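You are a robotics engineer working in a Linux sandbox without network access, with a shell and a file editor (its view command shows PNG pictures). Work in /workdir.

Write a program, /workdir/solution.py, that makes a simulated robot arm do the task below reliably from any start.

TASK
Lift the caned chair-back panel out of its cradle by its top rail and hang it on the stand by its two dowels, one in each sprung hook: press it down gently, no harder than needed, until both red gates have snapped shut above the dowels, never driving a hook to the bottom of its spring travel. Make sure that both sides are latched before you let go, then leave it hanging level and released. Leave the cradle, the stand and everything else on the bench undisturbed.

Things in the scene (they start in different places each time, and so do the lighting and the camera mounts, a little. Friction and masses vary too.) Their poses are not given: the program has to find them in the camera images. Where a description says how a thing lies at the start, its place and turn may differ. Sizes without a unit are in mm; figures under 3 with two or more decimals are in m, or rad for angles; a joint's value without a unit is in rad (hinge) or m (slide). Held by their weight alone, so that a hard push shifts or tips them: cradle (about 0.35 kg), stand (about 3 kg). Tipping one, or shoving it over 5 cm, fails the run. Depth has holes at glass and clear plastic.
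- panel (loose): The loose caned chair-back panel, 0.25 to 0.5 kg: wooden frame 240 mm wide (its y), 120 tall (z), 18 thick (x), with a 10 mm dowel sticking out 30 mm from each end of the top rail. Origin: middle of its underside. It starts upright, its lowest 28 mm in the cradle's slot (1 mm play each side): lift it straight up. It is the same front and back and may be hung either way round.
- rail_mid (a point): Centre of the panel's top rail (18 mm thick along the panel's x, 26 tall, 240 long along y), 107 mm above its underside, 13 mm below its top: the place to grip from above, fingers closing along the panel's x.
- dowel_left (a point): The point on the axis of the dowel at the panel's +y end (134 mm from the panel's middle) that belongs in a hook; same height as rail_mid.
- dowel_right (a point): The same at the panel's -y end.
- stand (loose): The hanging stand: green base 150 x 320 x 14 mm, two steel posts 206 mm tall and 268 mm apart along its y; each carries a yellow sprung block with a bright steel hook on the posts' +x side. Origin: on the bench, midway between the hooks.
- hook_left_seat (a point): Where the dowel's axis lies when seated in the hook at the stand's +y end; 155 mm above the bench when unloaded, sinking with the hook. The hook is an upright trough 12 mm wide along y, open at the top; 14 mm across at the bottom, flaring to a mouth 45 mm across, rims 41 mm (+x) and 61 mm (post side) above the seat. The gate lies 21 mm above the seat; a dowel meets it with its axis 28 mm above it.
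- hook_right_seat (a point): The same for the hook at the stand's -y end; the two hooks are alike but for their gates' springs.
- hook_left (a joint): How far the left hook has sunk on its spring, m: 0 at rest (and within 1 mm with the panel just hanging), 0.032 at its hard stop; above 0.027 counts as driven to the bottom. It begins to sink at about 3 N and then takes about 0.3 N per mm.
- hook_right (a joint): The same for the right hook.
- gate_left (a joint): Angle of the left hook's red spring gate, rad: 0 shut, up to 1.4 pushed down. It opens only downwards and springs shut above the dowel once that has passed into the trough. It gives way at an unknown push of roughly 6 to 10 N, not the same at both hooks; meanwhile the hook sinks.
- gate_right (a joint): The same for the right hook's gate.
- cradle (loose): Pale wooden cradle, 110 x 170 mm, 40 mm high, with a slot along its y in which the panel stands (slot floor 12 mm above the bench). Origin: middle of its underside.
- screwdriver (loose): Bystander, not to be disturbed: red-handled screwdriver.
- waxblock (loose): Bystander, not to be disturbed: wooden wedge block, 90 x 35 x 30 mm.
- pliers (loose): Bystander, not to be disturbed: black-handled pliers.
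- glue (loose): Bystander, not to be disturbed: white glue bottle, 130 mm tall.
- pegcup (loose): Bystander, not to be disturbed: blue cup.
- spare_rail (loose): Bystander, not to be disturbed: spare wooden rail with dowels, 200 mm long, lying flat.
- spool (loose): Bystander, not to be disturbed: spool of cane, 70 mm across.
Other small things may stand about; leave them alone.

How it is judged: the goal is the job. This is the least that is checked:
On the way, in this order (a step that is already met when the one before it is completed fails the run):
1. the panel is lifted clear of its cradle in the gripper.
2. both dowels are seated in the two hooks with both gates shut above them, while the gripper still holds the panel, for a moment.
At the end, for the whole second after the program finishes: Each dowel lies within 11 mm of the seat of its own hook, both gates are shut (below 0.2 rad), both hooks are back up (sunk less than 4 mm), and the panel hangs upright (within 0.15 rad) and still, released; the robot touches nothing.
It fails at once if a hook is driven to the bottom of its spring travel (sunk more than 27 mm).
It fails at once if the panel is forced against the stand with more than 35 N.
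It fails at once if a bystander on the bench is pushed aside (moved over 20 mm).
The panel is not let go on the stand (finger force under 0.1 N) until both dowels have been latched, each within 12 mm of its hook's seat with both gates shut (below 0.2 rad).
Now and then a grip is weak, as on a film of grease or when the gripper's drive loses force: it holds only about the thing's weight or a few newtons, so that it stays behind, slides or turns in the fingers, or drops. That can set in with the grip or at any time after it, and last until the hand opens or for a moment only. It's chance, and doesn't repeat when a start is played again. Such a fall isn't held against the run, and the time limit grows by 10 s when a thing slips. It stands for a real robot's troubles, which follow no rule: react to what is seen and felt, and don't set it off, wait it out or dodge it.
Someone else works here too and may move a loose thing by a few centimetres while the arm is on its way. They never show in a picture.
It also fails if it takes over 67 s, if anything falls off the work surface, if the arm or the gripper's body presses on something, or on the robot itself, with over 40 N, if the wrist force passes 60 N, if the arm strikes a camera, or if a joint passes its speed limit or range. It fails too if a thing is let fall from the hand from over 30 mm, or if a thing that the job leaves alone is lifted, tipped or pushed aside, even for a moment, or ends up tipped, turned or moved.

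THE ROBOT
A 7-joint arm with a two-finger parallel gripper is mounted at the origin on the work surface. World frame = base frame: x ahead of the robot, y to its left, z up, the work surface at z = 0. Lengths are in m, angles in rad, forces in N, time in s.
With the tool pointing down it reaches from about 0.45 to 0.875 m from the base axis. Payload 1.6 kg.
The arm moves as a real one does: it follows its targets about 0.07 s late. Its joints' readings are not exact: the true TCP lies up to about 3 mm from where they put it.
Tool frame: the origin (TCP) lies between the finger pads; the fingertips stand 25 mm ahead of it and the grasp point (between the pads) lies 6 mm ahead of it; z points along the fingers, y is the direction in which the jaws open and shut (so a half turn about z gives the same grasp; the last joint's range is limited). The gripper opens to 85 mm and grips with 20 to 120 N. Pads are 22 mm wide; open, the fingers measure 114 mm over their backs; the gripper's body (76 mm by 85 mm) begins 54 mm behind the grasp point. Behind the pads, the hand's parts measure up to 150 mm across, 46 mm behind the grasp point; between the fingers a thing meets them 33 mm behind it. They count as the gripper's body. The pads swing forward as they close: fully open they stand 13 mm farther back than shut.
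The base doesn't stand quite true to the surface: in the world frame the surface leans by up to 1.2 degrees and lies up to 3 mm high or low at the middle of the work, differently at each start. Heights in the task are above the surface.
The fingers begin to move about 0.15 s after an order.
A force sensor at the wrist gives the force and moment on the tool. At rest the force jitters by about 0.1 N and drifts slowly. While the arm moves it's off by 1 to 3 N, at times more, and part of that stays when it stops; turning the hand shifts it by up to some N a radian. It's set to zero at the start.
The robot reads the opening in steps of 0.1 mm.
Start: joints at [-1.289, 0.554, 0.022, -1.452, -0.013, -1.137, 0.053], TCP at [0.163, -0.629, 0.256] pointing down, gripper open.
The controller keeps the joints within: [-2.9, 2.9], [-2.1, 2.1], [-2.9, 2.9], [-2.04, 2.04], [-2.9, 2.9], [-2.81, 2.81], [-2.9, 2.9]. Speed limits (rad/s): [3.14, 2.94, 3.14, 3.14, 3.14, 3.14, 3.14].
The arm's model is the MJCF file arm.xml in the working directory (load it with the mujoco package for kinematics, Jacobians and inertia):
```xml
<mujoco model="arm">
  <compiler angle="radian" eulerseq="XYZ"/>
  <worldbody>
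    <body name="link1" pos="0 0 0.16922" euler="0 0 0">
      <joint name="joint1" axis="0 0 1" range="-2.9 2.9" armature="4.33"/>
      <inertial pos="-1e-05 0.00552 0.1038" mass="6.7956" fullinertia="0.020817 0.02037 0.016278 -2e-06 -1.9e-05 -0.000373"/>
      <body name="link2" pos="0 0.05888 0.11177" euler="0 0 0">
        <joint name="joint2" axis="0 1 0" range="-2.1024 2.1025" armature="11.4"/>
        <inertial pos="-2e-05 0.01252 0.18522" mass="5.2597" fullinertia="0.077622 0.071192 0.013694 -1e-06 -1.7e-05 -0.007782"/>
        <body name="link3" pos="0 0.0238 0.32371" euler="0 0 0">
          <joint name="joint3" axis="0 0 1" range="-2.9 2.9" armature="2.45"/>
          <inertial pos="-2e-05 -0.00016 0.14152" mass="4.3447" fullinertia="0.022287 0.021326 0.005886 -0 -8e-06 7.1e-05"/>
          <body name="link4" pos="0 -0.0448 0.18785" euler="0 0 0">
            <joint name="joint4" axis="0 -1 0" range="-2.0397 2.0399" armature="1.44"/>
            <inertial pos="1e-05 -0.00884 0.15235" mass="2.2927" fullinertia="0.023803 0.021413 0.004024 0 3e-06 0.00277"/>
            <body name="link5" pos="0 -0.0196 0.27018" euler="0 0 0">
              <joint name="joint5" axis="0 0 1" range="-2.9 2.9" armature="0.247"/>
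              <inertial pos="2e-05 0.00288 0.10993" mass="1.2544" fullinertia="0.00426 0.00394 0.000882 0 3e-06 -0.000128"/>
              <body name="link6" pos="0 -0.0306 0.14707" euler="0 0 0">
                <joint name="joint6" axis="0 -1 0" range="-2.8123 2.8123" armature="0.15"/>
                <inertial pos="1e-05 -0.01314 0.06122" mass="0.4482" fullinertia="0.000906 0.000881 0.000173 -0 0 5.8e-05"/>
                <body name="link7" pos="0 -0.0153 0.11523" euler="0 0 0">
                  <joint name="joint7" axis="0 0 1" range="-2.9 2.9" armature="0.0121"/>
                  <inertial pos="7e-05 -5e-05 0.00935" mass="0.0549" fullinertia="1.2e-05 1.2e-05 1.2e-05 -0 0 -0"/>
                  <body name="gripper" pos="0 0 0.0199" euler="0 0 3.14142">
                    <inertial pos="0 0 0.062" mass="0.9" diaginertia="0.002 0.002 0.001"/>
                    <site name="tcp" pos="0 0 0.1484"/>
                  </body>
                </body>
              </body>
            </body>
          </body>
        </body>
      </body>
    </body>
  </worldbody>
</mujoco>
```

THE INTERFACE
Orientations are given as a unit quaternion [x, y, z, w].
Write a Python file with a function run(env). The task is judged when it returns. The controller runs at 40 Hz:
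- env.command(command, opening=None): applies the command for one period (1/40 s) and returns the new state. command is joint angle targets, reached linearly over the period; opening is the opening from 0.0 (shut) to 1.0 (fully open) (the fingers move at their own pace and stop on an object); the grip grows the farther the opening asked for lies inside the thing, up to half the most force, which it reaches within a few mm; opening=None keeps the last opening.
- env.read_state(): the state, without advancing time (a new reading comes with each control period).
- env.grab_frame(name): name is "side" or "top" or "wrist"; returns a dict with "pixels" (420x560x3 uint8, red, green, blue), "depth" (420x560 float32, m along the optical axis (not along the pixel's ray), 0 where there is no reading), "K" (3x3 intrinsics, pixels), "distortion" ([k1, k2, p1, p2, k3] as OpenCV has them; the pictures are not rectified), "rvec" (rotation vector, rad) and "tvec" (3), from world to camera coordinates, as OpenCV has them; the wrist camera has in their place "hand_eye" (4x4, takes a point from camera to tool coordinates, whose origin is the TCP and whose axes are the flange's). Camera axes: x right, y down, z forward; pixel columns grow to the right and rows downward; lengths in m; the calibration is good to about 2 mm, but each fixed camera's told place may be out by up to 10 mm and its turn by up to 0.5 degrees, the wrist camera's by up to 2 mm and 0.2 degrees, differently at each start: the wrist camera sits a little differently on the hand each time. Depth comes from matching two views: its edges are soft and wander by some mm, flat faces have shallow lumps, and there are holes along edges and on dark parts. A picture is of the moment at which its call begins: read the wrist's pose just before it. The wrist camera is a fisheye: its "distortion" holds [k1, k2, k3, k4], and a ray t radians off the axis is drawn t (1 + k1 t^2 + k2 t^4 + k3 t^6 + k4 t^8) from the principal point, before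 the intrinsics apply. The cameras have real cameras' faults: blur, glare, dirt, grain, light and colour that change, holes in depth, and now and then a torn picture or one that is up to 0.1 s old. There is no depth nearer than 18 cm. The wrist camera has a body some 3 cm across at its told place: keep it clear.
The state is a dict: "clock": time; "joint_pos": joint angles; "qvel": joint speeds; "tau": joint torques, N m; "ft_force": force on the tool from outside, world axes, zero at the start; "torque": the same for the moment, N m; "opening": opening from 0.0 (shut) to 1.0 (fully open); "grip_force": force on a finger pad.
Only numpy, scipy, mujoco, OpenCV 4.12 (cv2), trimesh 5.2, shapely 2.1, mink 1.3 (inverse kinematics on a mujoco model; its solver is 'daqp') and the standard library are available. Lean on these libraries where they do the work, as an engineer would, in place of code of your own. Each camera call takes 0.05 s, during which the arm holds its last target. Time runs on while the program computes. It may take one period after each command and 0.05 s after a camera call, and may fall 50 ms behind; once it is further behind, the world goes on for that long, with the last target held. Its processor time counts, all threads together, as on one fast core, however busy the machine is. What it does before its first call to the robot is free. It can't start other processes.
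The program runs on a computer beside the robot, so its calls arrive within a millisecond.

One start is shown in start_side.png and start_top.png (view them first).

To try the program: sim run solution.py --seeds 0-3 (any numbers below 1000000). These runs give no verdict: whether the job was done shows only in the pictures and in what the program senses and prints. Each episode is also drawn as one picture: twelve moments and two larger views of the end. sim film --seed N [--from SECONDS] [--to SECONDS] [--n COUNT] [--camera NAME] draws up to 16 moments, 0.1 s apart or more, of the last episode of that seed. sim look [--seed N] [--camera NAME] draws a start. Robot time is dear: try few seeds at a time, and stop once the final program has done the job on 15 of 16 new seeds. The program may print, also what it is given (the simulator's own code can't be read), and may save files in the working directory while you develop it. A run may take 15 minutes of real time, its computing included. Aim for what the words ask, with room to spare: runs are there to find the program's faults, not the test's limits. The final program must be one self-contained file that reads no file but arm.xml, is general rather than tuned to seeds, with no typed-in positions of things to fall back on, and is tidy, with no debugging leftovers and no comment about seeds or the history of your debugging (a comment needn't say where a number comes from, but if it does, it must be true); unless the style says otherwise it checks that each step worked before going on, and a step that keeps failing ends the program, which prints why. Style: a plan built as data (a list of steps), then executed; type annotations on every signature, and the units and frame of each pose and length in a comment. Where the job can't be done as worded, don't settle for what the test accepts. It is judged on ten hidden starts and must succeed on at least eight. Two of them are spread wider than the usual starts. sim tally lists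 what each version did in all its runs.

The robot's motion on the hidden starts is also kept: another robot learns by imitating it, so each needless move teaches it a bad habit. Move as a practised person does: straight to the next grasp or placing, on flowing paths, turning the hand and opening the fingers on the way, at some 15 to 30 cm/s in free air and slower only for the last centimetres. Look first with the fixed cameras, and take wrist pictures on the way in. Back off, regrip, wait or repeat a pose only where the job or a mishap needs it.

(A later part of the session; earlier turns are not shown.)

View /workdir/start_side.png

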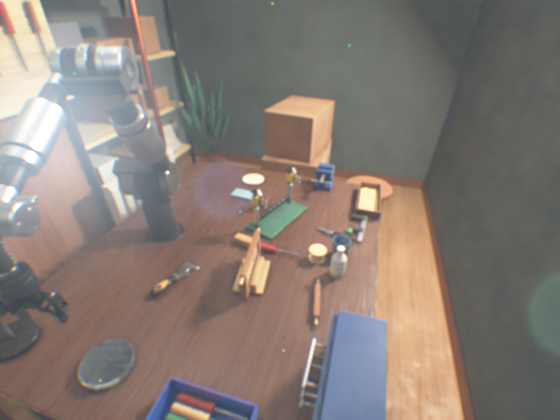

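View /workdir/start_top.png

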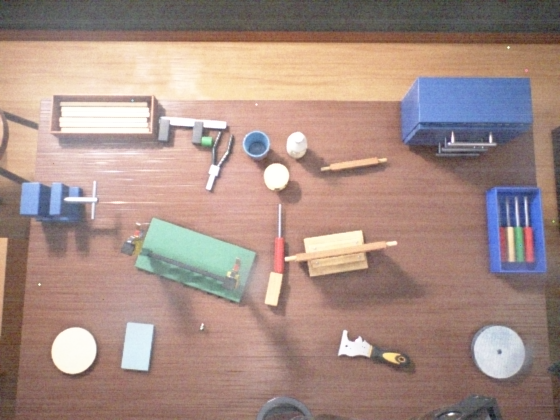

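```bash
cd /workdir && sed -n 1,420p solution.py
```

```bash
cd /workdir && sed -n 420,800p solution.py
```

```bash
cd /workdir && sed -n 800,1200p solution.py; cat dev/ed.py
```

```text
"""Lift the chair-back panel out of its cradle and latch it into the stand's two hooks.

Units are m, rad, s and N throughout. A Pose is a 4x4 matrix that takes points from a
thing's own frame to the world (robot base) frame, unless its comment names another.
The job is the list PLAN at the end of the file, which run() executes.
"""
from collections import Counter, deque
from dataclasses import dataclass
from typing import Any, Callable, Optional

import cv2
import mink
import mujoco
import numpy as np
from scipy.interpolate import BSpline
from scipy.spatial.transform import Rotation
from scipy.stats import theilslopes

Array = np.ndarray
Pose = np.ndarray
EdgeStrength = Callable[[Array], Array]
Edge = tuple[tuple, tuple, float, int]  # start (x, y), end (x, y), z (m, thing's frame), number of points

# Panel, m in the panel frame.
PANEL_TOP = 0.120
RAIL_Z = 0.107
RAIL_HALF_X, RAIL_HALF_Y = 0.009, 0.120
DOWEL_RADIUS, DOWEL_TIP_Y = 0.005, 0.150

# Cradle, m.
SLOT_FLOOR = 0.012  # above the bench
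SLOT_DEPTH = 0.028

# Stand, m in the stand frame. The x values and the caps' size were measured in pictures.
BASE_X = (-0.095, 0.055)
BASE_HALF_Y, BASE_TOP = 0.160, 0.014
CAP_X, CAP_Y, CAP_TOP = (-0.057, -0.028), (0.1195, 0.1485), 0.206  # the plate on the +y post
HEAD_X = -0.031  # middle of a post, its block and its hook, seen from above
HOOK_Y = 0.134
SEAT_Z = 0.155
GATE_HEIGHT = 0.028  # of a dowel's axis over the seat as it meets the gate
STAND_TOP = SEAT_Z + 0.061

# Robot.
PERIOD = 0.025  # s
SENSOR_Z = -0.1484  # m, tool frame: the point about which moments are read
FULL_OPENING = 0.085  # m between the pads
MIN_DEPTH = 0.18  # m along a camera's axis
MAX_PICTURE_AGE = 0.1  # s
SPEED_UP, SLOW_DOWN = 0.4, 0.15  # m/s^2


class StepFailed(Exception):
    """A step's check showed that it did not work."""


class WeakGrip(StepFailed):
    """The panel is still held, but has to be gripped anew."""


class StandMoved(StepFailed):
    """The stand has been seen in a new place."""


class OffTarget(StepFailed):
    """The panel has felt that the hooks are not where they were taken to be."""


class JobLost(Exception):
    """Something has gone wrong that the plan cannot put right."""


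# ---------------------------------------------------------------- geometry

def pose(shift: Any = (0, 0, 0), turn: Any = (0, 0, 0)) -> Pose:
    """Pose from a translation (m) and a rotation vector (rad), both in the parent frame."""
    result = np.eye(4)
    result[:3, :3] = Rotation.from_rotvec(turn).as_matrix()
    result[:3, 3] = shift
    return result


def apply(frame: Pose, points: Array) -> Array:
    """Points (m) given in `frame`, expressed in its parent frame."""
    return points @ frame[:3, :3].T + frame[:3, 3]


def offset(start: Pose, end: Pose) -> Array:
    """Translation (m) and rotation vector (rad) that lead to `end`, in the frame `start`."""
    step = np.linalg.inv(start) @ end
    return np.r_[step[:3, 3], Rotation.from_matrix(step[:3, :3]).as_rotvec()]


def moved(start: Pose, step: Array) -> Pose:
    """The inverse of offset(): `start` moved by `step` (m, rad) in its own frame."""
    return start @ pose(step[:3], step[3:])


def gap(first: Pose, second: Pose) -> float:
    """How far two poses differ (m), a turn counting as the arc it gives at a hook."""
    step = offset(first, second)
    return float(np.linalg.norm(step[:3]) + HOOK_Y * np.linalg.norm(step[3:]))


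def facing(frame: Pose, reference: Pose) -> Pose:
    """`frame`, or its half turn about z, whichever has its x nearer to the reference's."""
    return frame if frame[:3, 0] @ reference[:3, 0] > 0 else frame @ pose(turn=(0, 0, np.pi))


# -------------------------------------------------------------- perception

@dataclass(frozen=True)
class Blind:
    """A rectangle that blocks the wrist camera's view; m, tool frame."""
    z: float
    max_x: float
    half_y: float


HAND_BLIND = Blind(z=0.025, max_x=0.016, half_y=0.100)
RAIL_BLIND = Blind(z=-0.010, max_x=0.124, half_y=0.012)
DOWEL_BLIND = Blind(z=0.0, max_x=0.154, half_y=0.008)


class View:
    """One picture with the camera's pose.

    `tool` is the TCP pose when it was asked for and `tool_before` the one MAX_PICTURE_AGE earlier.
    """

    def __init__(self, frame: dict, tool: Pose, tool_before: Pose) -> None:
        self.pixels, self.depth = frame["pixels"], frame["depth"]
        self.matrix = np.array(frame["K"], float)
        self.distortion = np.array(frame["distortion"], float)
        self.tool, self.tool_before = tool, tool_before
        self.fisheye = "hand_eye" in frame
        self.camera = (tool @ np.array(frame["hand_eye"]) if self.fisheye
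                       else np.linalg.inv(pose(frame["tvec"], frame["rvec"])))

    def cloud(self, stride: int) -> Array:
        """World points (m) of every stride-th pixel that has a depth."""
        rows, columns = (stride * index for index in np.nonzero(self.depth[::stride, ::stride]))
        undistort = cv2.fisheye.undistortPoints if self.fisheye else cv2.undistortPoints
        if not len(rows):
            return np.empty((0, 3))
        rays = undistort(np.c_[columns, rows][:, None].astype(float), self.matrix, self.distortion)[:, 0]
        points = np.c_[rays, np.ones(len(rays))] * self.depth[rows, columns, None]
        return apply(self.camera, points[np.abs(rays).max(axis=1) < 2.0])

    def project(self, points: Array) -> Array:
        """Wrist-picture pixels of world points (m)."""
        local = apply(np.linalg.inv(self.camera), points.reshape(-1, 3))
        rays = local[:, None, :2] / np.maximum(local[:, None, 2:], 1e-3)
        pixels = cv2.fisheye.distortPoints(rays, self.matrix, self.distortion)
        return pixels.reshape(*points.shape[:-1], 2)

    def sample(self, pixels: Array) -> Array:
        """Colours at a two-dimensional array of pixel positions."""
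        return cv2.remap(self.pixels, pixels.astype(np.float32), None, cv2.INTER_LINEAR,
                         borderMode=cv2.BORDER_REPLICATE).astype(np.float32)

    def sees(self, points: Array, blinds: tuple[Blind, ...]) -> Array:
        """Which world points (m) the wrist camera sees past the blinds."""
        to_tool = np.linalg.inv(self.tool)
        eye = apply(to_tool, self.camera[:3, 3])
        rays = apply(to_tool, points) - eye
        visible = np.ones(points.shape[:-1], bool)
        for blind in blinds:
            hit = eye + rays * (blind.z - eye[2]) / rays[..., 2:]
            visible &= (hit[..., 0] > blind.max_x) | (np.abs(hit[..., 1]) > blind.half_y)
        return visible


def fit_bench(points: Array) -> Optional[Pose]:
    """The bench's frame from world points (m): the world frame, raised and tilted onto it."""
    design = np.c_[points[:, :2], np.ones(len(points))]
    plane = np.zeros(3)
    for tolerance in (0.035, 0.015, 0.008, 0.005, 0.004):  # m
        near = np.abs(design @ plane - points[:, 2]) < tolerance
        if near.sum() < 200:
            return None
        plane = np.linalg.lstsq(design[near], points[near, 2], rcond=None)[0]
    return pose((0, 0, plane[2]), (plane[1], -plane[0], 0))


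def tall_things(points: Array) -> list[Array]:
    """Points (m, bench frame) that stand over 85 mm high, grouped by the thing they lie on."""
    cell, reach = 0.005, 1.2  # m
    points = points[(points[:, 2] > 0.085) & (points[:, 2] < 0.25)
                    & (np.abs(points[:, :2]).max(axis=1) < reach)]
    cells = tuple(((points[:, :2] + reach) / cell).astype(int).T)
    grid = np.zeros((round(2 * reach / cell) + 1,) * 2, np.uint8)
    grid[cells] = 1
    labels = cv2.connectedComponents(cv2.dilate(grid, np.ones((2, 2))))[1][cells]
    return [points[labels == label] for label in np.flatnonzero(np.bincount(labels) >= 30)]


def lying_along(middle: Array, along: Array, z: float) -> Pose:
    """Upright pose at `middle` and height `z` (m) with its y along `along`; bench frame."""
    return pose((*middle, z), (0, 0, np.arctan2(-along[0], along[1])))


def ridges(points: Array, bench: Pose, band: float) -> list[tuple[Pose, float]]:
    """Thin ridges among world points (m) within `band` (m) of the cradled panel's top.

    Each comes as the pose of a panel centred on it, and its length (m).
    """
    found = []
    for thing in tall_things(apply(np.linalg.inv(bench), points)):
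        ridge = thing[np.abs(thing[:, 2] - SLOT_FLOOR - PANEL_TOP) < band, :2]
        if len(ridge) < max(30, 0.2 * len(thing)):
            continue
        along, middle_mm = cv2.fitLine(ridge * 1000, cv2.DIST_HUBER, 9, 0.01, 0.001).reshape(2, 2)
        ridge = ridge - middle_mm / 1000
        on_line = np.abs(ridge @ (along[1], -along[0])) < 1.6 * RAIL_HALF_X
        if on_line.mean() > 0.7:
            ends = np.percentile(ridge[on_line] @ along, (0.5, 99.5))
            middle = middle_mm / 1000 + along * ends.mean()
            found.append((bench @ lying_along(middle, along, SLOT_FLOOR), float(np.ptp(ends))))
    return found


def find_panel(points: Array, bench: Pose) -> Optional[Pose]:
    """The cradled panel among the top camera's world points (m)."""
    return next((panel for panel, length in ridges(points, bench, 0.018) if 0.19 < length < 0.32), None)


def find_stand(points: Array, bench: Pose) -> Optional[Pose]:
    """The stand among world points (m): two tall heads as far apart as its hooks."""
    points = apply(np.linalg.inv(bench), points)
    heads = [thing[thing[:, 2] > SEAT_Z] for thing in tall_things(points)]
    heads = [head for head in heads if len(head) >= 20 and np.ptp(head[:, :2], axis=0).max() < 0.12]
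    for index, first in enumerate(heads):
        for second in heads[:index]:
            ends = np.array([first[:, :2].mean(axis=0), second[:, :2].mean(axis=0)])
            if abs(np.linalg.norm(ends[0] - ends[1]) - 2 * HOOK_Y) > 0.02:
                continue
            middle = lying_along(ends.mean(axis=0), ends[0] - ends[1], 0)
            x, _, z = apply(np.linalg.inv(middle), np.vstack([first, second])).T
            if np.cov(x, z)[0, 1] > 0:  # the hooks lie lower than the posts' tops
                middle = middle @ pose(turn=(0, 0, np.pi))
            return bench @ middle @ pose((-HEAD_X, 0, 0))
    return None


def colour_edges(colours: Array) -> Array:
    """Strength of the colour change along each row of RGB samples; 1 is a faint edge."""
    return np.linalg.norm(np.gradient(colours, axis=1), axis=-1) / (0.015 * (colours.mean() + 20))


def green_edges(colours: Array) -> Array:
    """How fast green gives way to brown along each row of RGB samples; 1 is a faint edge."""
    greenness = colours[..., 1] - 0.75 * colours[..., 0]
    return np.maximum(-np.gradient(greenness, axis=1), 0) / (0.01 * (colours.mean() + 20))


def grey_edges(colours: Array) -> Array:
    """How fast grey gives way to brown or yellow along each row of RGB samples; 1 is a faint edge."""
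    greyness = np.log((colours[..., 2] + 15) / (colours[..., 0] + 15))
    return np.maximum(-np.gradient(greyness, axis=1), 0) / 0.015


@dataclass(frozen=True)
class Face:
    """Edge points at about one height, with their outward normals; m, in the thing's frame."""
    points: Array
    normals: Array
    search_by: EdgeStrength
    fit_by: EdgeStrength


@dataclass(frozen=True)
class Outline:
    """The edges by which a thing is found in wrist pictures."""
    faces: tuple[Face, ...]
    blinds: tuple[Blind, ...]
    cell: float  # m, the grid on which it is searched for


def face(search_by: EdgeStrength, fit_by: EdgeStrength, *edges: Edge) -> Face:
    """A face from the edges of its +y half, which run anticlockwise and are mirrored to -y."""
    points, normals = [], []
    for start, end, z, count in edges:
        line = np.linspace((*start, z), (*end, z), count + 2)[1:-1]
        normal = np.cross(line[-1] - line[0], (0, 0, 1))
        points.extend(line)
        normals.extend([normal / np.linalg.norm(normal)] * count)
    points, normals = (np.vstack([half, np.array(half) * (1, -1, 1)]) for half in (points, normals))
    return Face(points, normals, search_by, fit_by)


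def both_sides(half_x: float, from_y: float, to_y: float, z: float, count: int) -> list[Edge]:
    """The two long edges of a bar along y (m, thing's frame)."""
    return [((half_x, from_y), (half_x, to_y), z, count), ((-half_x, to_y), (-half_x, from_y), z, count)]


SEEN_X, SEEN_Y = RAIL_HALF_X - 0.0003, RAIL_HALF_Y - 0.0005  # m: the rail's edges are rounded
PANEL_OUTLINE = Outline(
    (face(colour_edges, colour_edges,
          *both_sides(SEEN_X, 0, SEEN_Y, PANEL_TOP, 24),
          ((SEEN_X, SEEN_Y), (-SEEN_X, SEEN_Y), PANEL_TOP, 10)),
     face(colour_edges, colour_edges,
          *both_sides(DOWEL_RADIUS, RAIL_HALF_Y + 0.006, DOWEL_TIP_Y, RAIL_Z + 0.002, 10),
          ((0.003, DOWEL_TIP_Y), (-0.003, DOWEL_TIP_Y), RAIL_Z + DOWEL_RADIUS, 8))),
    (HAND_BLIND,), cell=0.001)
# Of the base's ends only the part ahead of the posts is used: the blocks hide the rest.
STAND_OUTLINE = Outline(
    (face(green_edges, green_edges,
          ((BASE_X[1], 0), (BASE_X[1], BASE_HALF_Y), BASE_TOP, 24),
          ((BASE_X[1], BASE_HALF_Y), (-0.025, BASE_HALF_Y), BASE_TOP, 24),
          ((BASE_X[0], BASE_HALF_Y), (BASE_X[0], 0), BASE_TOP, 24)),
     face(grey_edges, colour_edges,
          ((CAP_X[1], CAP_Y[1]), (CAP_X[0], CAP_Y[1]), CAP_TOP, 8),
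          ((CAP_X[0], CAP_Y[0]), (CAP_X[1], CAP_Y[0]), CAP_TOP, 8))),
    (HAND_BLIND, RAIL_BLIND, DOWEL_BLIND), cell=0.002)


def search_outline(view: View, outline: Outline, guess: Pose, within: tuple[float, float, float]) -> Pose:
    """The best match in plan views of the faces, `within` x, y (m) and yaw (rad) of `guess`."""
    reach = np.rint(np.array(within[:2]) / outline.cell).astype(int)
    yaws = np.linspace(-within[2], within[2], 2 * round(within[2] / 0.02) + 1)
    votes = np.zeros((len(yaws), 2 * reach[1] + 1, 2 * reach[0] + 1), np.float32)
    for part in outline.faces:
        cells = np.rint(part.points[:, :2] / outline.cell).astype(int)
        half = np.abs(cells).max(axis=0) + reach
        y, x = np.mgrid[-half[1]:half[1] + 1, -half[0]:half[0] + 1] * outline.cell
        world = apply(guess, np.dstack([x, y, np.full_like(x, part.points[:, 2].max())]))
        plan = cv2.GaussianBlur(view.sample(view.project(world)), (3, 3), 0.7)
        visible = view.sees(world, outline.blinds)
        quarters = np.rint(np.arctan2(part.normals[:, 1], part.normals[:, 0]) / (np.pi / 2)) % 4
        for quarter in np.unique(quarters).astype(int):
            strength = np.rot90(part.search_by(np.rot90(plan, quarter)), -quarter)
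            evidence = np.where(visible, strength / (strength + 4), 0.25).astype(np.float32)
            taps = (cells[quarters == quarter][::2] + half - reach).tolist()
            for yaw, tally in zip(yaws, votes):
                warp = cv2.getRotationMatrix2D(half.astype(float), np.degrees(yaw), 1)
                turned = cv2.warpAffine(evidence, warp, x.shape[::-1])
                for column, row in taps:
                    tally += turned[row:row + tally.shape[0], column:column + tally.shape[1]]
    best, row, column = np.unravel_index(votes.argmax(), votes.shape)
    return guess @ pose(turn=(0, 0, yaws[best])) @ pose((*(((column, row) - reach) * outline.cell), 0))


# How far a fit may move a pose along and about the thing's own x, y, z (m, rad).
LEVEL = np.array([0.02, 0.02, 1e-6, 1e-6, 1e-6, 0.2])
SIDEWAYS = np.array([0.02, 0.02, 1e-6, 1e-6, 1e-6, 1e-6])


def fit_outline(view: View, outline: Outline, guess: Pose, freedom: Array) -> tuple[Pose, float]:
    """Pull the outline onto the picture's nearest edges.

    Returns the pose and the share of visible points that lie on an edge, counted on the
    sides or on the ends, whichever is worse.
    """
    shown = [view.sees(apply(guess, part.points), outline.blinds) for part in outline.faces]
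    points = np.vstack([part.points[mask] for part, mask in zip(outline.faces, shown)])
    normals = np.vstack([part.normals[mask] for part, mask in zip(outline.faces, shown)])
    owner = np.repeat(np.arange(len(shown)), [mask.sum() for mask in shown])
    on_end = np.abs(normals[:, 1]) > 0.5
    if on_end.sum() < 10 or (~on_end).sum() < 25:
        return guess, 0.0
    found, nudge = guess, 1e-4  # m or rad
    for reach in (3.5, 2.5, 2.0):  # pixels
        pixels = view.project(apply(found, points))
        along = view.project(apply(found, points + nudge * np.cross((0, 0, 1), normals))) - pixels
        outward = along[:, ::-1] * (-1, 1) / np.linalg.norm(along, axis=1, keepdims=True)
        steps = np.arange(-reach, reach + 0.1, 0.5)
        colours = cv2.GaussianBlur(view.sample(pixels[:, None] + steps[:, None] * outward[:, None]), (5, 1), 1)
        strength = np.choose(owner[:, None], [part.fit_by(colours) for part in outline.faces])
        peak = strength[:, 1:-1].argmax(axis=1) + 1
        before, at, after = (strength[np.arange(len(peak)), peak + side] for side in (-1, 0, 1))
        miss = steps[peak] + 0.25 * np.clip((after - before) / np.maximum(2 * at - before - after, 1e-6), -1, 1)
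        slopes = np.column_stack([
            ((view.project(apply(moved(found, nudge * axis), points)) - pixels) * outward).sum(axis=1) / nudge
            for axis in np.eye(6)])
        step, so_far = np.zeros(6), offset(guess, found)
        for scale in (reach, reach / 2, 0.7, 0.5):  # pixels
            weight = np.minimum(at, 2) / np.sqrt(1 + ((miss - slopes @ step) / scale) ** 2)
            step = np.linalg.lstsq(np.vstack([slopes * weight[:, None], np.diag(1 / freedom)]),
                                   np.r_[miss * weight, -so_far / freedom], rcond=None)[0]
        found = moved(found, step)
    matched = (np.abs(miss - slopes @ step) < 0.9) & (at > 1)
    return found, float(min(matched[on_end].mean(), matched[~on_end].mean()))


def sight_slide(view: View, gripped: Pose, last: float) -> Optional[float]:
    """How far (m, panel z) the panel's end under the camera lies above the pose `gripped`.

    Of two slides that match about as well, the one nearer to `last` (m) is taken.
    """
    points = np.vstack([part.points for part in PANEL_OUTLINE.faces])
    normals = np.vstack([part.normals for part in PANEL_OUTLINE.faces])
    near = points[:, 1] < -0.07
    points, normals = points[near], normals[near]
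    slides = np.arange(-0.036, 0.036, 0.0005)
    across = points[:, None] + normals[:, None] * np.array([-0.0007, 0, 0.0007])[:, None]
    probes = across + (slides[:, None] * (0, 0, 1))[:, None, None]
    strength = colour_edges(view.sample(view.project(apply(gripped, probes.reshape(-1, 3, 3)))))[:, 1]
    evidence = (strength / (strength + 6)).reshape(len(slides), -1)
    on_end, on_dowel = normals[:, 1] < -0.5, points[:, 1] < -RAIL_HALF_Y
    match = np.cbrt(np.prod([evidence[:, group].mean(axis=1)
                             for group in (on_end & on_dowel, on_end & ~on_dowel, ~on_end)], axis=0))
    best = np.argmax(match - 3 * np.abs(slides - last))
    return float(slides[best]) if match[best] > max(0.42, 1.6 * np.median(match)) else None


def bench_nearby(view: View) -> tuple[Array, Optional[Pose]]:
    """A wrist picture's world points (m) near the hand, and the bench's frame fitted to them."""
    points = view.cloud(2)
    points = points[np.linalg.norm(points[:, :2] - view.tool[:2, 3], axis=1) < 0.4]
    return points, fit_bench(points[::5])


def panel_by_depth(view: View, guess: Pose) -> Optional[Pose]:
    """The cradled panel in the wrist's depth: its rail's line, and the end that the hand leaves free."""
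    points, bench = bench_nearby(view)
    if bench is None:
        return None
    for ridge, length in ridges(points, bench, 0.005):
        ridge = facing(ridge, guess)
```

```text
        ridge = facing(ridge, guess)
        step = offset(ridge, guess)
        if length < 0.09 or abs(step[0]) > 0.08 or abs(step[5]) > 0.5:
            continue
        side = np.sign(ridge[:3, 1] @ view.tool[:3, 0])
        end = apply(np.linalg.inv(view.camera) @ ridge, np.array([0, side * length / 2, PANEL_TOP]))
        if end[2] > MIN_DEPTH + 0.006:
            return ridge @ pose((0, side * (length / 2 - RAIL_HALF_Y), 0))
    return None


def sight_panel(view: View, guess: Pose) -> Optional[Pose]:
    """The cradled panel in a wrist picture: by depth or, too near for that, by its outline."""
    panel = panel_by_depth(view, guess)
    if panel is not None or offset(guess, view.tool)[2] > PANEL_TOP + 0.09:
        return panel
    panel = search_outline(view, PANEL_OUTLINE, guess, (0.04, 0.04, 0.06))
    panel, matched = fit_outline(view, PANEL_OUTLINE, panel, LEVEL)
    if matched > 0.5 and gap(panel, guess) < 0.008:
        return guess  # depth is the more exact, so the outline only reports real moves
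    return panel if matched > 0.72 else None


def sight_stand(view: View, guess: Pose) -> Optional[Pose]:
    """The stand in a wrist picture, by the outline of its base."""
    _, bench = bench_nearby(view)
    if bench is None:
        return None
    on_bench = np.linalg.inv(bench) @ guess
    guess = bench @ lying_along(on_bench[:2, 3], on_bench[:2, 1], 0)
    guess = search_outline(view, STAND_OUTLINE, guess, (0.07, 0.07, 0.10))
    stand, matched = fit_outline(view, STAND_OUTLINE, guess, LEVEL)
    return stand if matched > 0.5 else None


@dataclass(frozen=True)
class Sighting:
    """A thing's pose if the picture was fresh, and if it was as old as a picture can be."""
    fresh: Pose
    stale: Pose

    def allows(self, candidate: Pose) -> bool:
        """Whether some age of the picture puts the thing within 4 mm of `candidate`."""
        arcs = np.repeat((1, HOOK_Y), 3)
        span, miss = offset(self.fresh, self.stale) * arcs, offset(self.fresh, candidate) * arcs
        age = np.clip(miss @ span / (span @ span + 1e-12), 0, 1)
        return bool(np.linalg.norm(miss - age * span) < 0.004)


class Track:
    """A thing's pose from successive sightings; it is `sure` while the last has another to back it."""

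    def __init__(self, first: Pose, sight: Callable[[View, Pose], Optional[Pose]]) -> None:
        self.pose, self.sight = first, sight
        self.recent: deque[Sighting] = deque(maxlen=2)
        self.sure = False

    def update(self, view: View) -> None:
        """Take in one wrist picture."""
        seen = self.sight(view, self.pose)
        if seen is None:
            return
        new = Sighting(seen, view.tool_before @ np.linalg.inv(view.tool) @ seen)
        backed = ([seen for old in self.recent if old.allows(seen)]
                  or [old.fresh for old in self.recent if new.allows(old.fresh)])
        if backed:
            share = 0.6 if self.sure and gap(self.pose, backed[-1]) < 0.003 else 1.0
            self.pose = moved(self.pose, share * offset(self.pose, backed[-1]))
        elif not self.recent and gap(self.pose, seen) < 0.035:
            self.pose = seen
        self.sure = bool(backed)
        self.recent.append(new)


# ------------------------------------------------------------------ motion

TOOL_DOWN = Rotation.from_euler("x", np.pi)


def to_coords(tool: Pose) -> Array:
    """World x, y, z (m), yaw, pitch, roll (rad) of the TCP; yaw is kept within the wrist's one turn."""
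    angles = (Rotation.from_matrix(tool[:3, :3]) * TOOL_DOWN).as_euler("ZYX")
    bearing = np.arctan2(tool[1, 3], tool[0, 3])
    angles[0] = bearing + (angles[0] - bearing + np.pi) % (2 * np.pi) - np.pi
    return np.r_[tool[:3, 3], angles]


def from_coords(coords: Array) -> Pose:
    """The inverse of to_coords()."""
    return pose(coords[:3], (Rotation.from_euler("ZYX", coords[3:]) * TOOL_DOWN).as_rotvec())


def periods(seconds: float) -> range:
    """The control periods in so many seconds."""
    return range(round(seconds / PERIOD))


def wrist_turn(tool: Pose) -> float:
    """About how far the last joint is from its middle (rad) at a TCP pose."""
    return abs(to_coords(tool)[3] - np.arctan2(tool[1, 3], tool[0, 3]))


class Arm:
    """The robot. Its target is a running average of `lead`, so that one move flows into the next."""

    def __init__(self, env: Any) -> None:
        model = mujoco.MjModel.from_xml_path("arm.xml")
        self.measured, self.solver = mink.Configuration(model), mink.Configuration(model)
        self.tcp_task = mink.FrameTask("tcp", "site", position_cost=1.0, orientation_cost=1.0)
        self.elbow_task = mink.PostureTask(model, cost=np.array([0, 0, 0.002, 0, 0, 0, 0]), gain=0.1)
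        self.limits = [mink.ConfigurationLimit(model, gain=0.5, min_distance_from_limits=0.02),
                       mink.VelocityLimit(model, {f"joint{n}": 2.4 for n in range(1, 8)})]
        self.env = env
        self.states: deque[dict] = deque([env.read_state()], maxlen=20)
        self.since_picture = 0  # periods
        self.solver.update(self.state["joint_pos"])
        self.swivel = self.wanted_swivel = float(self.state["joint_pos"][2])  # rad, joint 3
        self.opening: Optional[float] = None
        self.window = np.hanning(16)[1:-1] / np.hanning(16).sum()
        self.trail: deque[Array] = deque(maxlen=len(self.window))
        self.target = self.tool
        self.halt()

    @property
    def state(self) -> dict:
        """The latest reading."""
        return self.states[-1]

    @property
    def tool(self) -> Pose:
        """The TCP's pose by the joints' readings."""
        return self.tool_at(self.state["joint_pos"])

    @property
    def width(self) -> float:
        """The gap between the pads, m."""
        return self.state["opening"] * FULL_OPENING

    def tool_at(self, joints: Array) -> Pose:
        """The TCP's pose at the given joint angles (rad)."""
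        self.measured.update(joints)
        return self.measured.get_transform_frame_to_world("tcp", "site").as_matrix()

    def wrench(self, count: int) -> Array:
        """Force (N) and moment (N m) on the tool in world axes, over the last `count` readings."""
        return np.mean([np.r_[state["ft_force"], state["torque"]] for state in list(self.states)[-count:]], axis=0)

    def halt(self) -> None:
        """Drop the motion that is still to come."""
        self.lead = self.target
        self.trail.extend([to_coords(self.target)] * len(self.window))

    def solve(self, target: Pose) -> None:
        """Advance the joint targets by one period, to the TCP pose `target`."""
        self.target = target
        self.swivel += np.clip(self.wanted_swivel - self.swivel, -0.4 * PERIOD, 0.4 * PERIOD)
        self.elbow_task.set_target(np.full(7, self.swivel))
        self.tcp_task.set_target(mink.SE3.from_matrix(target))
        for _ in range(2):
            speeds = mink.solve_ik(self.solver, [self.tcp_task, self.elbow_task], PERIOD / 2, "daqp",
                                   limits=self.limits)
            self.solver.integrate_inplace(speeds, PERIOD / 2)

    def command(self) -> None:
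        """Send the joint targets and the opening, and read the state one period later."""
        self.states.append(self.env.command(self.solver.q, self.opening))
        self.since_picture += 1

    def steer(self, lead: Pose) -> None:
        """Advance the smoothed target by one period towards the TCP pose `lead`."""
        self.lead = lead
        self.trail.append(to_coords(lead))
        self.solve(from_coords(self.window @ np.array(self.trail)))

    def servo(self, target: Pose) -> None:
        """Command a TCP pose for one period without smoothing, for work in contact."""
        self.solve(target)
        self.halt()
        self.command()

    def dwell(self, seconds: float) -> None:
        """Let the motion under way run out."""
        for _ in periods(seconds):
            self.steer(self.lead)
            self.command()

    def look(self, camera: str = "wrist") -> View:
        """Take a picture."""
        now = self.env.read_state()
        frame = self.env.grab_frame(camera)
        before = min(self.states, key=lambda state: abs(now["clock"] - MAX_PICTURE_AGE - state["clock"]))
        self.since_picture = 0
        return View(frame, self.tool_at(now["joint_pos"]), self.tool_at(before["joint_pos"]))

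    def make_room(self, tool: Pose) -> None:
        """Start swinging the elbow out if the TCP pose is too near the base to reach otherwise."""
        wrist, shoulder = apply(tool, np.array([0, 0, -0.284])), (0, 0, 0.281)  # m, world
        lacking = 0.515 - np.linalg.norm(wrist - shoulder)  # m; a radian of swivel gains about 0.09
        self.wanted_swivel = min(self.wanted_swivel, max(-1.2, -lacking / 0.09))

    def follow(self, route: Callable[[], list[Pose]], speeds: tuple[float, float, float],
               watch: Optional[Callable[[View], Any]] = None,
               watch_when: Callable[[], bool] = lambda: True,
               clear: Callable[[], bool] = lambda: True,
               stop: Callable[[], bool] = lambda: False) -> bool:
        """Lead the TCP along a spline whose control poses, `route()`, may change with each picture.

        `speeds` are those at the start, at most, and at the end (m/s). `watch` is handed wrist
        pictures while `watch_when()` holds. The lead waits while the way is not `clear()`.
        Returns False, with the arm halted, if `stop()` cut the move short.
        """
        from_goal = to_coords(self.lead) - to_coords(route()[-1])

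        def spline() -> tuple[BSpline, Array]:
            """The path in to_coords() terms, and the distance along it (m) at `marks`."""
            controls = [to_coords(control) for control in route()]
            controls.insert(0, controls[-1] + from_goal)  # a moved goal takes the whole path along
            degree = min(2, len(controls) - 1)
            knots = np.r_[[0] * degree, np.linspace(0, 1, len(controls) - degree + 1), [1] * degree]
            curve = BSpline(knots, controls, degree)
            steps = np.diff(curve(marks), axis=0) * (1, 1, 1, 0.2, 0.2, 0.2)
            return curve, np.r_[0, np.cumsum(np.linalg.norm(steps, axis=1) + 1e-9)]

        marks = np.linspace(0, 1, 200)
        curve, distance = spline()
        progress, waited, catch_up = 0.0, 0.0, False
        while progress < 1 or not clear():
            waited = 0.0 if clear() else waited + PERIOD
            if waited > 1.0:
                raise StepFailed("the wrist pictures do not confirm where to go")
            picture_due = bool(watch and watch_when() and self.since_picture >= (2 if waited else 8))
            # A picture holds the arm for two periods: a double stride on each side keeps the pace.
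            for _ in range(1 + (picture_due or catch_up)):
                done = np.interp(progress, marks, distance)
                speed = min(np.sqrt(speeds[0] ** 2 + 2 * SPEED_UP * done), 0 if waited else speeds[1],
                            np.sqrt(speeds[2] ** 2 + 2 * SLOW_DOWN * (distance[-1] - done)))
                progress = float(np.interp(done + speed * PERIOD, distance, marks))
                self.steer(from_coords(curve(progress)))
            self.command()
            catch_up = picture_due
            if picture_due and not stop():
                watch(self.look())
                curve, distance = spline()
            if stop():
                self.halt()
                return False
        self.lead = route()[-1]
        return True


# --------------------------------------------------------------------- job

# The TCP in the panel frame as it grips the rail. The wrist camera is over the panel's -y half.
GRASP = pose((0, 0, RAIL_Z + 0.009), (0, 0, -np.pi / 2)) @ pose(turn=(np.pi, 0, 0))
DOWELS = np.array([[0, -HOOK_Y, RAIL_Z], [0, HOOK_Y, RAIL_Z]])  # m, panel frame; the camera's first
MAX_RIDE_UP = 0.012  # m that the rail may slide up the pads and still be gripped well
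CLEARANCE = STAND_TOP + RAIL_Z - SEAT_Z  # m of the dowels over the seats as the panel grazes a hook's top
SLIP = 0.004  # m of slide in the fingers that counts as a slip
FIRM_GRIP = 35.0  # N on a pad
HOOK_PRELOAD, HOOK_RATE = 3.0, 300.0  # N, N/m
HOOK_LIMIT = HOOK_PRELOAD + 0.025 * HOOK_RATE  # N on one hook at which pressing stands still
PULL = 2.5  # N that a gate must hold to count as latched
FREE_SPEED = 0.28  # m/s


class Job:
    """What the steps know about the scene and the grip."""
    panel: Track  # in its cradle
    stand: Track
    cradled: Pose  # the panel as it was gripped

    def __init__(self, arm: Arm) -> None:
        self.arm = arm
        self.grasp = GRASP  # the TCP in the panel frame, as gripped
        self.slide = 0.0  # m that the panel has since moved up (panel z) in the fingers
        self.last_seen_slide = 0.0  # m
        self.slipped_pressing = False
        self.met_at = np.full(2, -np.inf)  # m above its seat at which each dowel first bore on its hook
        self.seated_below = 0.0  # m: after a slip, the dowels' mean height at which to try a pull
        self.tare = np.zeros(6)  # the wrench (N, N m, world axes) with the panel in free air

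    @property
    def seat(self) -> Pose:
        """Midway between the unloaded seats, with the axes that the hung panel will have."""
        return facing(self.stand.pose, self.panel.pose) @ pose((0, 0, SEAT_Z))

    def over_rail(self, height: float) -> Pose:
        """The TCP `height` (m) above its grasp on the cradled panel."""
        return self.panel.pose @ pose((0, 0, height)) @ GRASP

    def over_cradle(self, height: float) -> Pose:
        """The TCP holding the panel `height` (m) above where it stood."""
        return self.cradled @ pose((0, 0, height - self.slide)) @ self.grasp

    def over_seat(self, height: float, ahead: float = 0.0) -> Pose:
        """The TCP holding the dowels `height` above their seats and `ahead` along x (m, seat frame)."""
        return self.seat @ pose((ahead, 0, height - RAIL_Z - self.slide)) @ self.grasp

    def from_seat(self, tool: Pose) -> Array:
        """Where a TCP pose holds the rail's middle (m, seat frame)."""
        return apply(np.linalg.inv(self.seat) @ tool @ np.linalg.inv(self.grasp), np.array([0, 0, RAIL_Z + self.slide]))

    def holds(self) -> bool:
        """Whether the pads bear on something as thick as the rail."""
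        return (abs(self.arm.width - 2 * RAIL_HALF_X) < 0.005
                and any(state["grip_force"] > 0.5 for state in list(self.arm.states)[-6:]))

    def squeezes(self, readings: int = 1) -> bool:
        """Whether the pads had their force in any of the last so many readings."""
        return any(state["grip_force"] > FIRM_GRIP for state in list(self.arm.states)[-readings:])

    def can_press(self) -> bool:
        """Whether the panel is held, and by a grip that has not gone weak for good."""
        return self.holds() and self.squeezes(10)

    def check_grip(self) -> None:
        """Raise unless the grip is fit to press the panel home."""
        if not self.holds():
            raise JobLost("the panel has dropped from the fingers")
        if not self.can_press():
            raise WeakGrip("the grip is too weak to press the panel home")

    def grip_is_weak(self) -> bool:
        """Whether the pads have lost their force or the panel has slid."""
        return abs(self.slide) > SLIP or not self.squeezes()

    def see_slide(self, view: View) -> bool:
        """Update the slide, for which two pictures must agree; True if this one bears it out."""
        seen = sight_slide(view, view.tool @ np.linalg.inv(self.grasp), self.slide)
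        if seen is None:
            return False
        agreed = float(np.median([self.slide, self.last_seen_slide, seen]))
        if abs(agreed - self.slide) > SLIP / 2:
            self.slide = agreed
        self.last_seen_slide = seen
        return abs(seen - self.slide) < SLIP

    def contact(self) -> Array:
        """Force (N) and moment about the TCP (N m) that the surroundings put on the panel; seat axes."""
        wrench, axes = self.arm.wrench(2) - self.tare, self.seat[:3, :3]
        moment = wrench[3:] + np.cross(SENSOR_Z * self.arm.tool[:3, 2], wrench[:3])
        return np.r_[wrench[:3] @ axes, moment @ axes]

    def hook_loads(self) -> Array:
        """The upward force on each dowel, N."""
        contact = self.contact()
        return (contact[2] + contact[3] / DOWELS[:, 1]) / 2

    def bumped(self) -> bool:
        """Whether the panel, meant to be in free air, is touching something."""
        return self.hook_loads().max() > 3.5 or np.linalg.norm(self.contact()[:2]) > 5.0

    def above_seats(self) -> Array:
        """Each dowel's height (m) over its seat as that has sunk, had the panel not slid."""
        dowels = apply(np.linalg.inv(self.seat) @ self.arm.tool @ np.linalg.inv(self.grasp), DOWELS)
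        return dowels[:, 2] + np.maximum(self.hook_loads() - HOOK_PRELOAD, 0) / HOOK_RATE

    def comply(self, speed: float) -> None:
        """Move up at `speed` (m/s) for one period, yielding to the hooks' sideways push.

        A slip may leave the panel askew in the fingers, so after one the hand rolls as well.
        """
        roll = self.slipped_pressing or abs(self.slide) > 1.5 * SLIP
        dead_band = np.array([0.7, 2.0, 0, 0.1, 0, 0.07])  # N, N m
        gain = np.array([0.003, 0.002, 0, 0.25 * roll, 0, 0.1])  # m/s per N, rad/s per N m
        most = np.array([0.025, 0.01, 0, 0.15, 0, 0.08])  # m/s, rad/s
        contact = self.contact()
        rates = np.clip(gain * (contact - np.clip(contact, -dead_band, dead_band)), -most, most)
        rates[2] = speed
        on_rail = pose((0, 0, -RAIL_Z)) @ self.grasp  # the TCP, from the rail's middle
        rail = offset(self.seat, self.arm.target @ np.linalg.inv(on_rail)) + rates * PERIOD
        rail[3:] = np.clip(rail[3:], -0.15, 0.15)
        self.arm.servo(moved(self.seat, rail) @ on_rail)
        if not self.holds():
            raise JobLost("the panel has left the fingers on the stand")


def survey(job: Job) -> None:
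    """Find the panel and the stand with the top camera and choose which way round to grip."""
    points = job.arm.look("top").cloud(1)
    bench = fit_bench(points[::23])
```

```text
    bench = fit_bench(points[::23])
    if bench is None:
        raise StepFailed("the top camera does not show the bench")
    panel, stand = find_panel(points, bench), find_stand(points, bench)
    if panel is None or stand is None:
        raise StepFailed(f"the top camera does not show the {'panel' if panel is None else 'stand'}")

    def strain(way: Pose) -> float:
        """The last joint's greatest turn (rad) for a panel pose; all within its range count alike."""
        return max(2.7, wrist_turn(way @ GRASP), wrist_turn(facing(stand, way) @ GRASP))

    panel = facing(panel, job.arm.tool @ np.linalg.inv(GRASP))
    panel = min((panel, panel @ pose(turn=(0, 0, np.pi))), key=strain)
    job.panel, job.stand = Track(panel, sight_panel), Track(stand, sight_stand)


def reach(job: Job) -> None:
    """Swing over to the panel and down round its rail, correcting by wrist pictures on the way."""
    arm = job.arm
    start, tare = arm.lead, arm.wrench(4)
    away = offset(job.over_rail(0), start)  # m, rad, in the tool frame of the grasp

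    def route() -> list[Pose]:
        """Above the stand's height and clear of the robot's base, then straight down."""
        arm.make_room(job.over_rail(0))
        if np.linalg.norm(away[:2]) < 0.1:
            return [job.over_rail(-0.7 * away[2]), job.over_rail(0)]
        middle = (to_coords(start) + to_coords(job.over_rail(0))) / 2
        middle[:2] *= max(1, 0.52 / np.linalg.norm(middle[:2]))
        middle[2] = STAND_TOP + 0.085
        return [from_coords(middle), job.over_rail(0.17), job.over_rail(0.04), job.over_rail(0)]

    arrived = arm.follow(
        route, (FREE_SPEED, FREE_SPEED, 0.04), job.panel.update,
        watch_when=lambda: np.linalg.norm(offset(job.over_rail(0), arm.tool)[:2]) < 0.1,
        clear=lambda: job.panel.sure or gap(job.over_rail(0), arm.lead) > 0.07,
        stop=lambda: (arm.wrench(2) - tare)[2] > 8)
    if not arrived:
        raise StepFailed("the hand met something on its way to the rail")


def grip(job: Job) -> None:
    """Close on the rail and see exactly where the panel sits in the fingers."""
    arm = job.arm
    arm.opening = 0.0
    for _ in periods(1.0):
        arm.dwell(PERIOD)
        if arm.state["grip_force"] > FIRM_GRIP:
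            break
    arm.dwell(MAX_PICTURE_AGE)
    job.slide = job.last_seen_slide = 0.0
    if not job.holds() or job.grip_is_weak():
        raise StepFailed("the fingers have no firm hold of the rail")
    view = arm.look()
    meant = view.tool @ np.linalg.inv(GRASP)
    seen, matched = fit_outline(view, PANEL_OUTLINE, search_outline(view, PANEL_OUTLINE, meant, (0.004, 0.04, 0)),
                                SIDEWAYS)
    centred = gap(seen, meant) < 0.010
    if matched > 0.72 and not centred:
        job.panel.pose = seen
        raise StepFailed("the rail is gripped off its middle")
    job.cradled = seen if matched > 0.4 and centred else meant
    job.grasp = np.linalg.inv(job.cradled) @ view.tool


def lift(job: Job) -> None:
    """Draw the panel straight up out of the slot, watching that it comes along."""
    goal = job.over_cradle(0.12)
    if not job.arm.follow(lambda: [goal], (0.05, 0.22, 0.22), job.see_slide,
                          stop=lambda: job.grip_is_weak() or not job.holds()):
        raise StepFailed("the grip is too weak to lift the panel")


def carry(job: Job) -> None:
    """Arc over the nearer post to above the hooks, sighting the stand on the way in."""
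    arm = job.arm

    def near() -> bool:
        """Whether the stand is in the wrist camera's view."""
        return bool(np.linalg.norm(offset(job.seat, arm.tool)[:2]) < 0.1)

    def grip_wavers() -> bool:
        """Whether the pads' force has just changed, as it does when the panel slides."""
        return bool(np.ptp([state["grip_force"] for state in arm.states]) > 5.0)

    def watch(view: View) -> None:
        """Follow the panel in the fingers and the stand on the bench."""
        job.see_slide(view)
        if near():
            job.stand.update(view)

    arm.make_room(job.over_seat(-0.01))
    arm.follow(lambda: [job.over_cradle(STAND_TOP + 0.03), job.over_seat(CLEARANCE + 0.045),
                        job.over_seat(CLEARANCE + 0.015)],
               (0.22, FREE_SPEED, 0.12), watch,
               watch_when=lambda: near() or grip_wavers(),
               stop=lambda: not job.can_press())
    job.check_grip()
    job.tare = arm.wrench(20)


def lower(job: Job) -> None:
    """Go down between the hooks until the dowels are in their mouths, still watching the stand."""
    arm = job.arm
    aimed_at = job.seat

    def watch(view: View) -> None:
        """Follow the panel in the fingers and the stand on the bench."""
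        job.see_slide(view)
        job.stand.update(view)
        if np.linalg.norm(offset(aimed_at, job.seat)[:2]) > 0.008:
            raise StandMoved("the stand is not where it was")

    arrived = arm.follow(lambda: [job.over_seat(GATE_HEIGHT + 0.006)], (0.12, 0.16, 0.035), watch,
                         clear=lambda: job.stand.sure, stop=lambda: job.bumped() or not job.can_press())
    job.check_grip()
    if not arrived:
        raise OffTarget("the panel touched the stand too high up")
    job.tare = arm.wrench(10)
    job.met_at, job.slipped_pressing, job.seated_below = np.full(2, -np.inf), False, 0.005 - min(job.slide, 0)


def press(job: Job) -> None:
    """Press down, ever slower as the load grows, just until both dowels bear on their seats.

    A hook's load tells how far it has sunk, and so how high its dowel is above the seat:
    28 mm as it meets the gate, over 10 mm while the gate holds out, nothing after the snap.
    If the grip slips, the verdict is left to check_latch().
    """
    arm = job.arm
    slide_before = job.slide

    def seated() -> bool:
        """Whether both dowels have passed their gates and bear on their seats."""
        heights = job.above_seats()
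        if job.hook_loads().min() < 2.0:
            return False
        if job.slipped_pressing:
            return heights[0] + job.slide < 0.007 and heights.mean() < job.seated_below
        return (job.met_at - heights).min() > 0.020 and heights.max() + job.slide < 0.007 + 2 * abs(job.slide)

    looked_at = GATE_HEIGHT - job.slide  # m: the dowels' mean height at the last picture
    stalled = borne = 0  # periods
    unclear = 0  # pictures in a row
    for _ in periods(10.0):
        loads, heights = job.hook_loads(), job.above_seats()
        job.met_at = np.where(loads > 2.0, np.maximum(job.met_at, heights), job.met_at)
        to_go, spare = heights.max() + job.slide, HOOK_LIMIT - loads.max()  # m, N
        if job.met_at.min() == -np.inf and to_go < GATE_HEIGHT - 0.010 - 2 * abs(job.slide):
            raise OffTarget("a dowel has missed its hook")
        speed = np.clip(0.008 * spare, -0.01, 0.03 if to_go > 0.018 else 0.018)  # m/s
        job.comply(0 if borne or unclear or not job.squeezes() else -speed)
        stalled = stalled + 1 if spare < 0.3 else 0
        borne = borne + 1 if seated() else 0
        # What gives way may be the gates or the grip: a picture tells which.
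        if borne >= 3 or unclear or heights.mean() < looked_at - 0.006:
            looked_at = heights.mean()
            unclear = 0 if job.see_slide(arm.look()) else unclear + 1
            if unclear == 3 or abs(job.slide - slide_before) > SLIP:
                job.slipped_pressing, unclear = True, 0
        job.slipped_pressing |= not job.squeezes()
        if borne >= 3 and not unclear and seated():
            return
        if not job.can_press() or job.slide > max(MAX_RIDE_UP, slide_before + SLIP) or heights.mean() < -MAX_RIDE_UP:
            job.slipped_pressing = True
            return
        if stalled * PERIOD > 1.5:
            break
    raise StepFailed("a gate does not give way within its hook's travel")


def unload(job: Job) -> None:
    """Rise until the hooks are back up."""
    for _ in periods(3.0):
        if job.hook_loads().max() < HOOK_PRELOAD - 0.7 or job.hook_loads().min() < -PULL:
            return
        job.comply(0.02)


def check_latch(job: Job) -> None:
    """Where a slip leaves the dowels' depth in doubt, pull up lightly: both gates must catch together."""
    if not job.slipped_pressing:
        return
    arm = job.arm
    pressed_to = job.above_seats().mean()  # m
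    unload(job)
    for _ in range(2):
        job.see_slide(arm.look())
    start = arm.target[2, 3]  # m, world
    limit, caught, held = 0.021, False, 0  # m to rise; whether a gate has caught; periods that both have
    for _ in periods(5.0):
        loads, risen = job.hook_loads(), arm.target[2, 3] - start  # N, m
        held = held + 1 if loads.max() < -PULL else 0
        if held >= 3 and job.above_seats()[0] + job.slide < GATE_HEIGHT:
            return
        if not caught and loads.sum() < -PULL and risen > 0.005:
            limit, caught = risen + 0.003, True
        if risen > limit:
            break
        job.comply(min(0.002 * (loads.min() + 3 * PULL), 0.015 if risen < 0.007 else 0.008))
    if not caught and (not job.can_press() or job.slide > 2 * SLIP):
        raise WeakGrip("the grip is too weak to press the panel home")
    job.seated_below = min(job.seated_below, pressed_to - 0.005)
    raise StepFailed("a gate does not hold its dowel")


def ease_off(job: Job) -> None:
    """Bring the load to about the hooks' preload, so that they are up and nothing jumps."""
    for _ in periods(3.0):
        loads = job.hook_loads()
        if loads.min() > 0.7 and loads.mean() < HOOK_PRELOAD + 0.3:
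            return
        job.comply(0.015 if loads.mean() > HOOK_PRELOAD else -0.02)
    raise StepFailed("the hooks do not take the panel's weight")


def open_fingers(job: Job, width: float = 0.05) -> None:
    """Open to `width` (m), returning as soon as the pads are well clear of the rail."""
    job.arm.opening = width / FULL_OPENING
    for _ in periods(1.5):
        job.arm.dwell(PERIOD)
        if job.arm.width > 0.6 * width:
            return
    raise StepFailed("the fingers do not open")


def withdraw(job: Job) -> None:
    """Rise straight off the rail."""
    goal = job.arm.lead @ pose((0, 0, -0.12))
    job.arm.follow(lambda: [goal], (0.1, 0.2, 0.15))
    job.arm.dwell(0.45)


def inspect(job: Job) -> None:
    """See in the wrist's depth that the rail hangs level at the height of the seats."""
    x, y, z = apply(np.linalg.inv(job.seat), job.arm.look().cloud(2)).T
    on_rail = (np.abs(x) < 0.007) & (np.abs(y) < 0.11) & (np.abs(z - 0.02) < 0.03)
    if on_rail.sum() < 20:
        raise StepFailed("the panel is not to be seen on the stand")
    slope, middle = theilslopes(z[on_rail] - PANEL_TOP + RAIL_Z, y[on_rail])[:2]
    heights = middle + slope * DOWELS[:, 1]  # m over the seats
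    if np.abs(heights).max() > 0.009:
        raise StepFailed(f"the dowels lie {np.round(1000 * heights)} mm above their seats")


# -------------------------------------------------------------- recoveries

def pause(job: Job) -> None:
    """Let a fresh picture come."""
    job.arm.dwell(MAX_PICTURE_AGE)


def back_off(job: Job) -> None:
    """Rise until the wrist's depth shows the panel again."""
    goal = job.arm.lead.copy()
    goal[2, 3] = max(goal[2, 3], job.over_rail(0.15)[2, 3])
    job.arm.follow(lambda: [goal], (0.1, 0.2, 0.1))
    job.panel = Track(job.panel.pose, sight_panel)


def let_go(job: Job) -> None:
    """Open for a new grip on the cradled panel, which has to be sighted afresh."""
    open_fingers(job)
    job.panel = Track(job.panel.pose, sight_panel)


def set_back(job: Job) -> None:
    """Stand the panel back in its slot, feeling to either side if it catches, and let go."""
    arm = job.arm
    tare = arm.wrench(2)

    def move(aside: float, height: float, speed: float, guarded: bool = True) -> None:
        """Bring the panel `aside` (x) and `height` (z) from where it stood (m, panel frame) at `speed` (m/s)."""
        goal = pose(aside * job.cradled[:3, 0]) @ job.over_cradle(height)
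        arm.follow(lambda: [goal], (speed, speed, min(speed, 0.015)),
                   stop=lambda: guarded and (arm.wrench(1) - tare)[2] > 8)

    def in_slot() -> bool:
        """Whether the panel has stayed in the slot or entered it."""
        return not job.holds() or -offset(job.over_cradle(0), arm.tool)[2] < SLOT_DEPTH - 0.006

    if not in_slot():
        for _ in range(2):
            job.see_slide(arm.look())
    aside, tries = 0.0, [0.0, 0.0013, -0.0013, 0.0026, -0.0026]  # m along the panel's x
    while not in_slot():
        if not tries:
            raise JobLost("the panel does not go back into its slot")
        aside = tries.pop(0)
        move(aside, SLOT_DEPTH + 0.008, 0.08, guarded=False)
        move(aside, SLOT_DEPTH - 0.012, 0.01)
    if job.holds() and gap(arm.lead, job.over_cradle(0)) > 0.003:
        move(aside, 0.002, 0.03)
    let_go(job)


def take_back(job: Job) -> None:
    """Return the panel gently to its cradle, the only place where it may be let go unlatched."""
    arm = job.arm
    if np.linalg.norm(job.from_seat(arm.tool)[:2]) < 0.05:
        above = arm.lead @ pose((0, 0, job.from_seat(arm.lead)[2] - CLEARANCE - 0.04))
        if not arm.follow(lambda: [above], (0.02, 0.15, 0.1), job.see_slide,
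                          stop=lambda: job.hook_loads().sum() < -2 * PULL or job.slide < -0.02 or not job.holds()):
            raise JobLost("the weak grip can neither press the panel home nor lift it out of the hooks")
    height = -offset(job.over_cradle(0), arm.lead)[2]  # m
    arm.follow(lambda: [job.over_cradle(height), job.over_cradle(0.75 * height), job.over_cradle(0.045)],
               (0.1, 0.2, 0.04), stop=lambda: not job.holds())
    arm.dwell(0.4)
    set_back(job)


def line_up(job: Job) -> None:
    """Shift over the hooks' new place: first along the rail and above their rims, then across."""
    ahead, _, height = job.from_seat(job.arm.lead)
    height = max(height, STAND_TOP - SEAT_Z + 0.012)
    for goal in (job.over_seat(height, ahead), job.over_seat(height)):
        job.arm.follow(lambda: [goal], (0.1, 0.1, 0.06))
        job.arm.dwell(0.1)


def lift_off(job: Job) -> None:
    """Rise clear of whatever the panel touched, sighting the stand afresh, and line up with it."""
    goal = job.arm.lead @ pose((0, 0, -0.025))
    job.stand = Track(job.stand.pose, sight_stand)
    job.arm.follow(lambda: [goal], (0.06, 0.06, 0.05), job.stand.update,
                   clear=lambda: job.stand.sure or gap(job.arm.lead, goal) > 0.002)
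    line_up(job)


# -------------------------------------------------------------------- plan

@dataclass(frozen=True)
class Remedy:
    """After a failure of this kind, `action` runs and the plan goes on at the step named `resume`."""
    failure: type[StepFailed]
    action: Callable[[Job], None]
    resume: str


@dataclass(frozen=True)
class Step:
    """An action that checks its own outcome, with the remedies for its failures; the first that fits is used."""
    name: str
    action: Callable[[Job], None]
    remedies: tuple[Remedy, ...] = ()


REGRIP = Remedy(WeakGrip, take_back, "reach")
PLAN = [
    Step("survey", survey, (Remedy(StepFailed, pause, "survey"),)),
    Step("reach", reach, (Remedy(StepFailed, back_off, "reach"),)),
    Step("grip", grip, (Remedy(StepFailed, let_go, "reach"),)),
    Step("lift", lift, (Remedy(StepFailed, set_back, "reach"),)),
    Step("carry", carry, (REGRIP,)),
    Step("lower", lower, (REGRIP, Remedy(StandMoved, line_up, "lower"), Remedy(StepFailed, lift_off, "lower"))),
    Step("press", press, (Remedy(OffTarget, lift_off, "lower"), Remedy(StepFailed, unload, "press"))),
    Step("check latch", check_latch, (REGRIP, Remedy(StepFailed, pause, "press"))),
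    Step("ease off", ease_off),
    Step("release", open_fingers),
    Step("withdraw", withdraw),
    Step("inspect", inspect, (Remedy(StepFailed, pause, "inspect"),)),
]
MAX_FAILURES = 4  # of any one step


def execute(plan: list[Step], job: Job) -> None:
    """Work through the plan; raises JobLost when a step keeps failing."""
    names = [step.name for step in plan]
    failures: Counter[str] = Counter()
    index = 0
    while index < len(plan):
        step = plan[index]
        try:
            step.action(job)
            index += 1
        except StepFailed as failure:
            failures[step.name] += 1
            print(f"'{step.name}' failed at {job.arm.state['clock']:.1f} s: {failure}")
            remedy = next((remedy for remedy in step.remedies if isinstance(failure, remedy.failure)), None)
            if remedy is None or failures[step.name] == MAX_FAILURES:
                raise JobLost(f"'{step.name}' cannot be made to work: {failure}") from failure
            remedy.action(job)
            index = names.index(remedy.resume)


def run(env: Any) -> None:
    """Do the job, or say why it could not be done."""
    cv2.setNumThreads(1)
    try:
        execute(PLAN, Job(Arm(env)))
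        print("Done: the panel hangs latched on the stand.")
    except (JobLost, StepFailed) as reason:
        print(f"Stopped: {reason}")
class Ed:
    def __init__(s,p): s.p=p;s.s=open(p).read()
    def rep(s,a,b):
        assert s.s.count(a)==1,(s.s.count(a),a);s.s=s.s.replace(a,b)
    def between(s,a,b,new):
        i=s.s.index(a);j=s.s.index(b,i) if b else len(s.s);s.s=s.s[:i]+new+s.s[j:]
    def save(s): open(s.p,'w').write(s.s)
```

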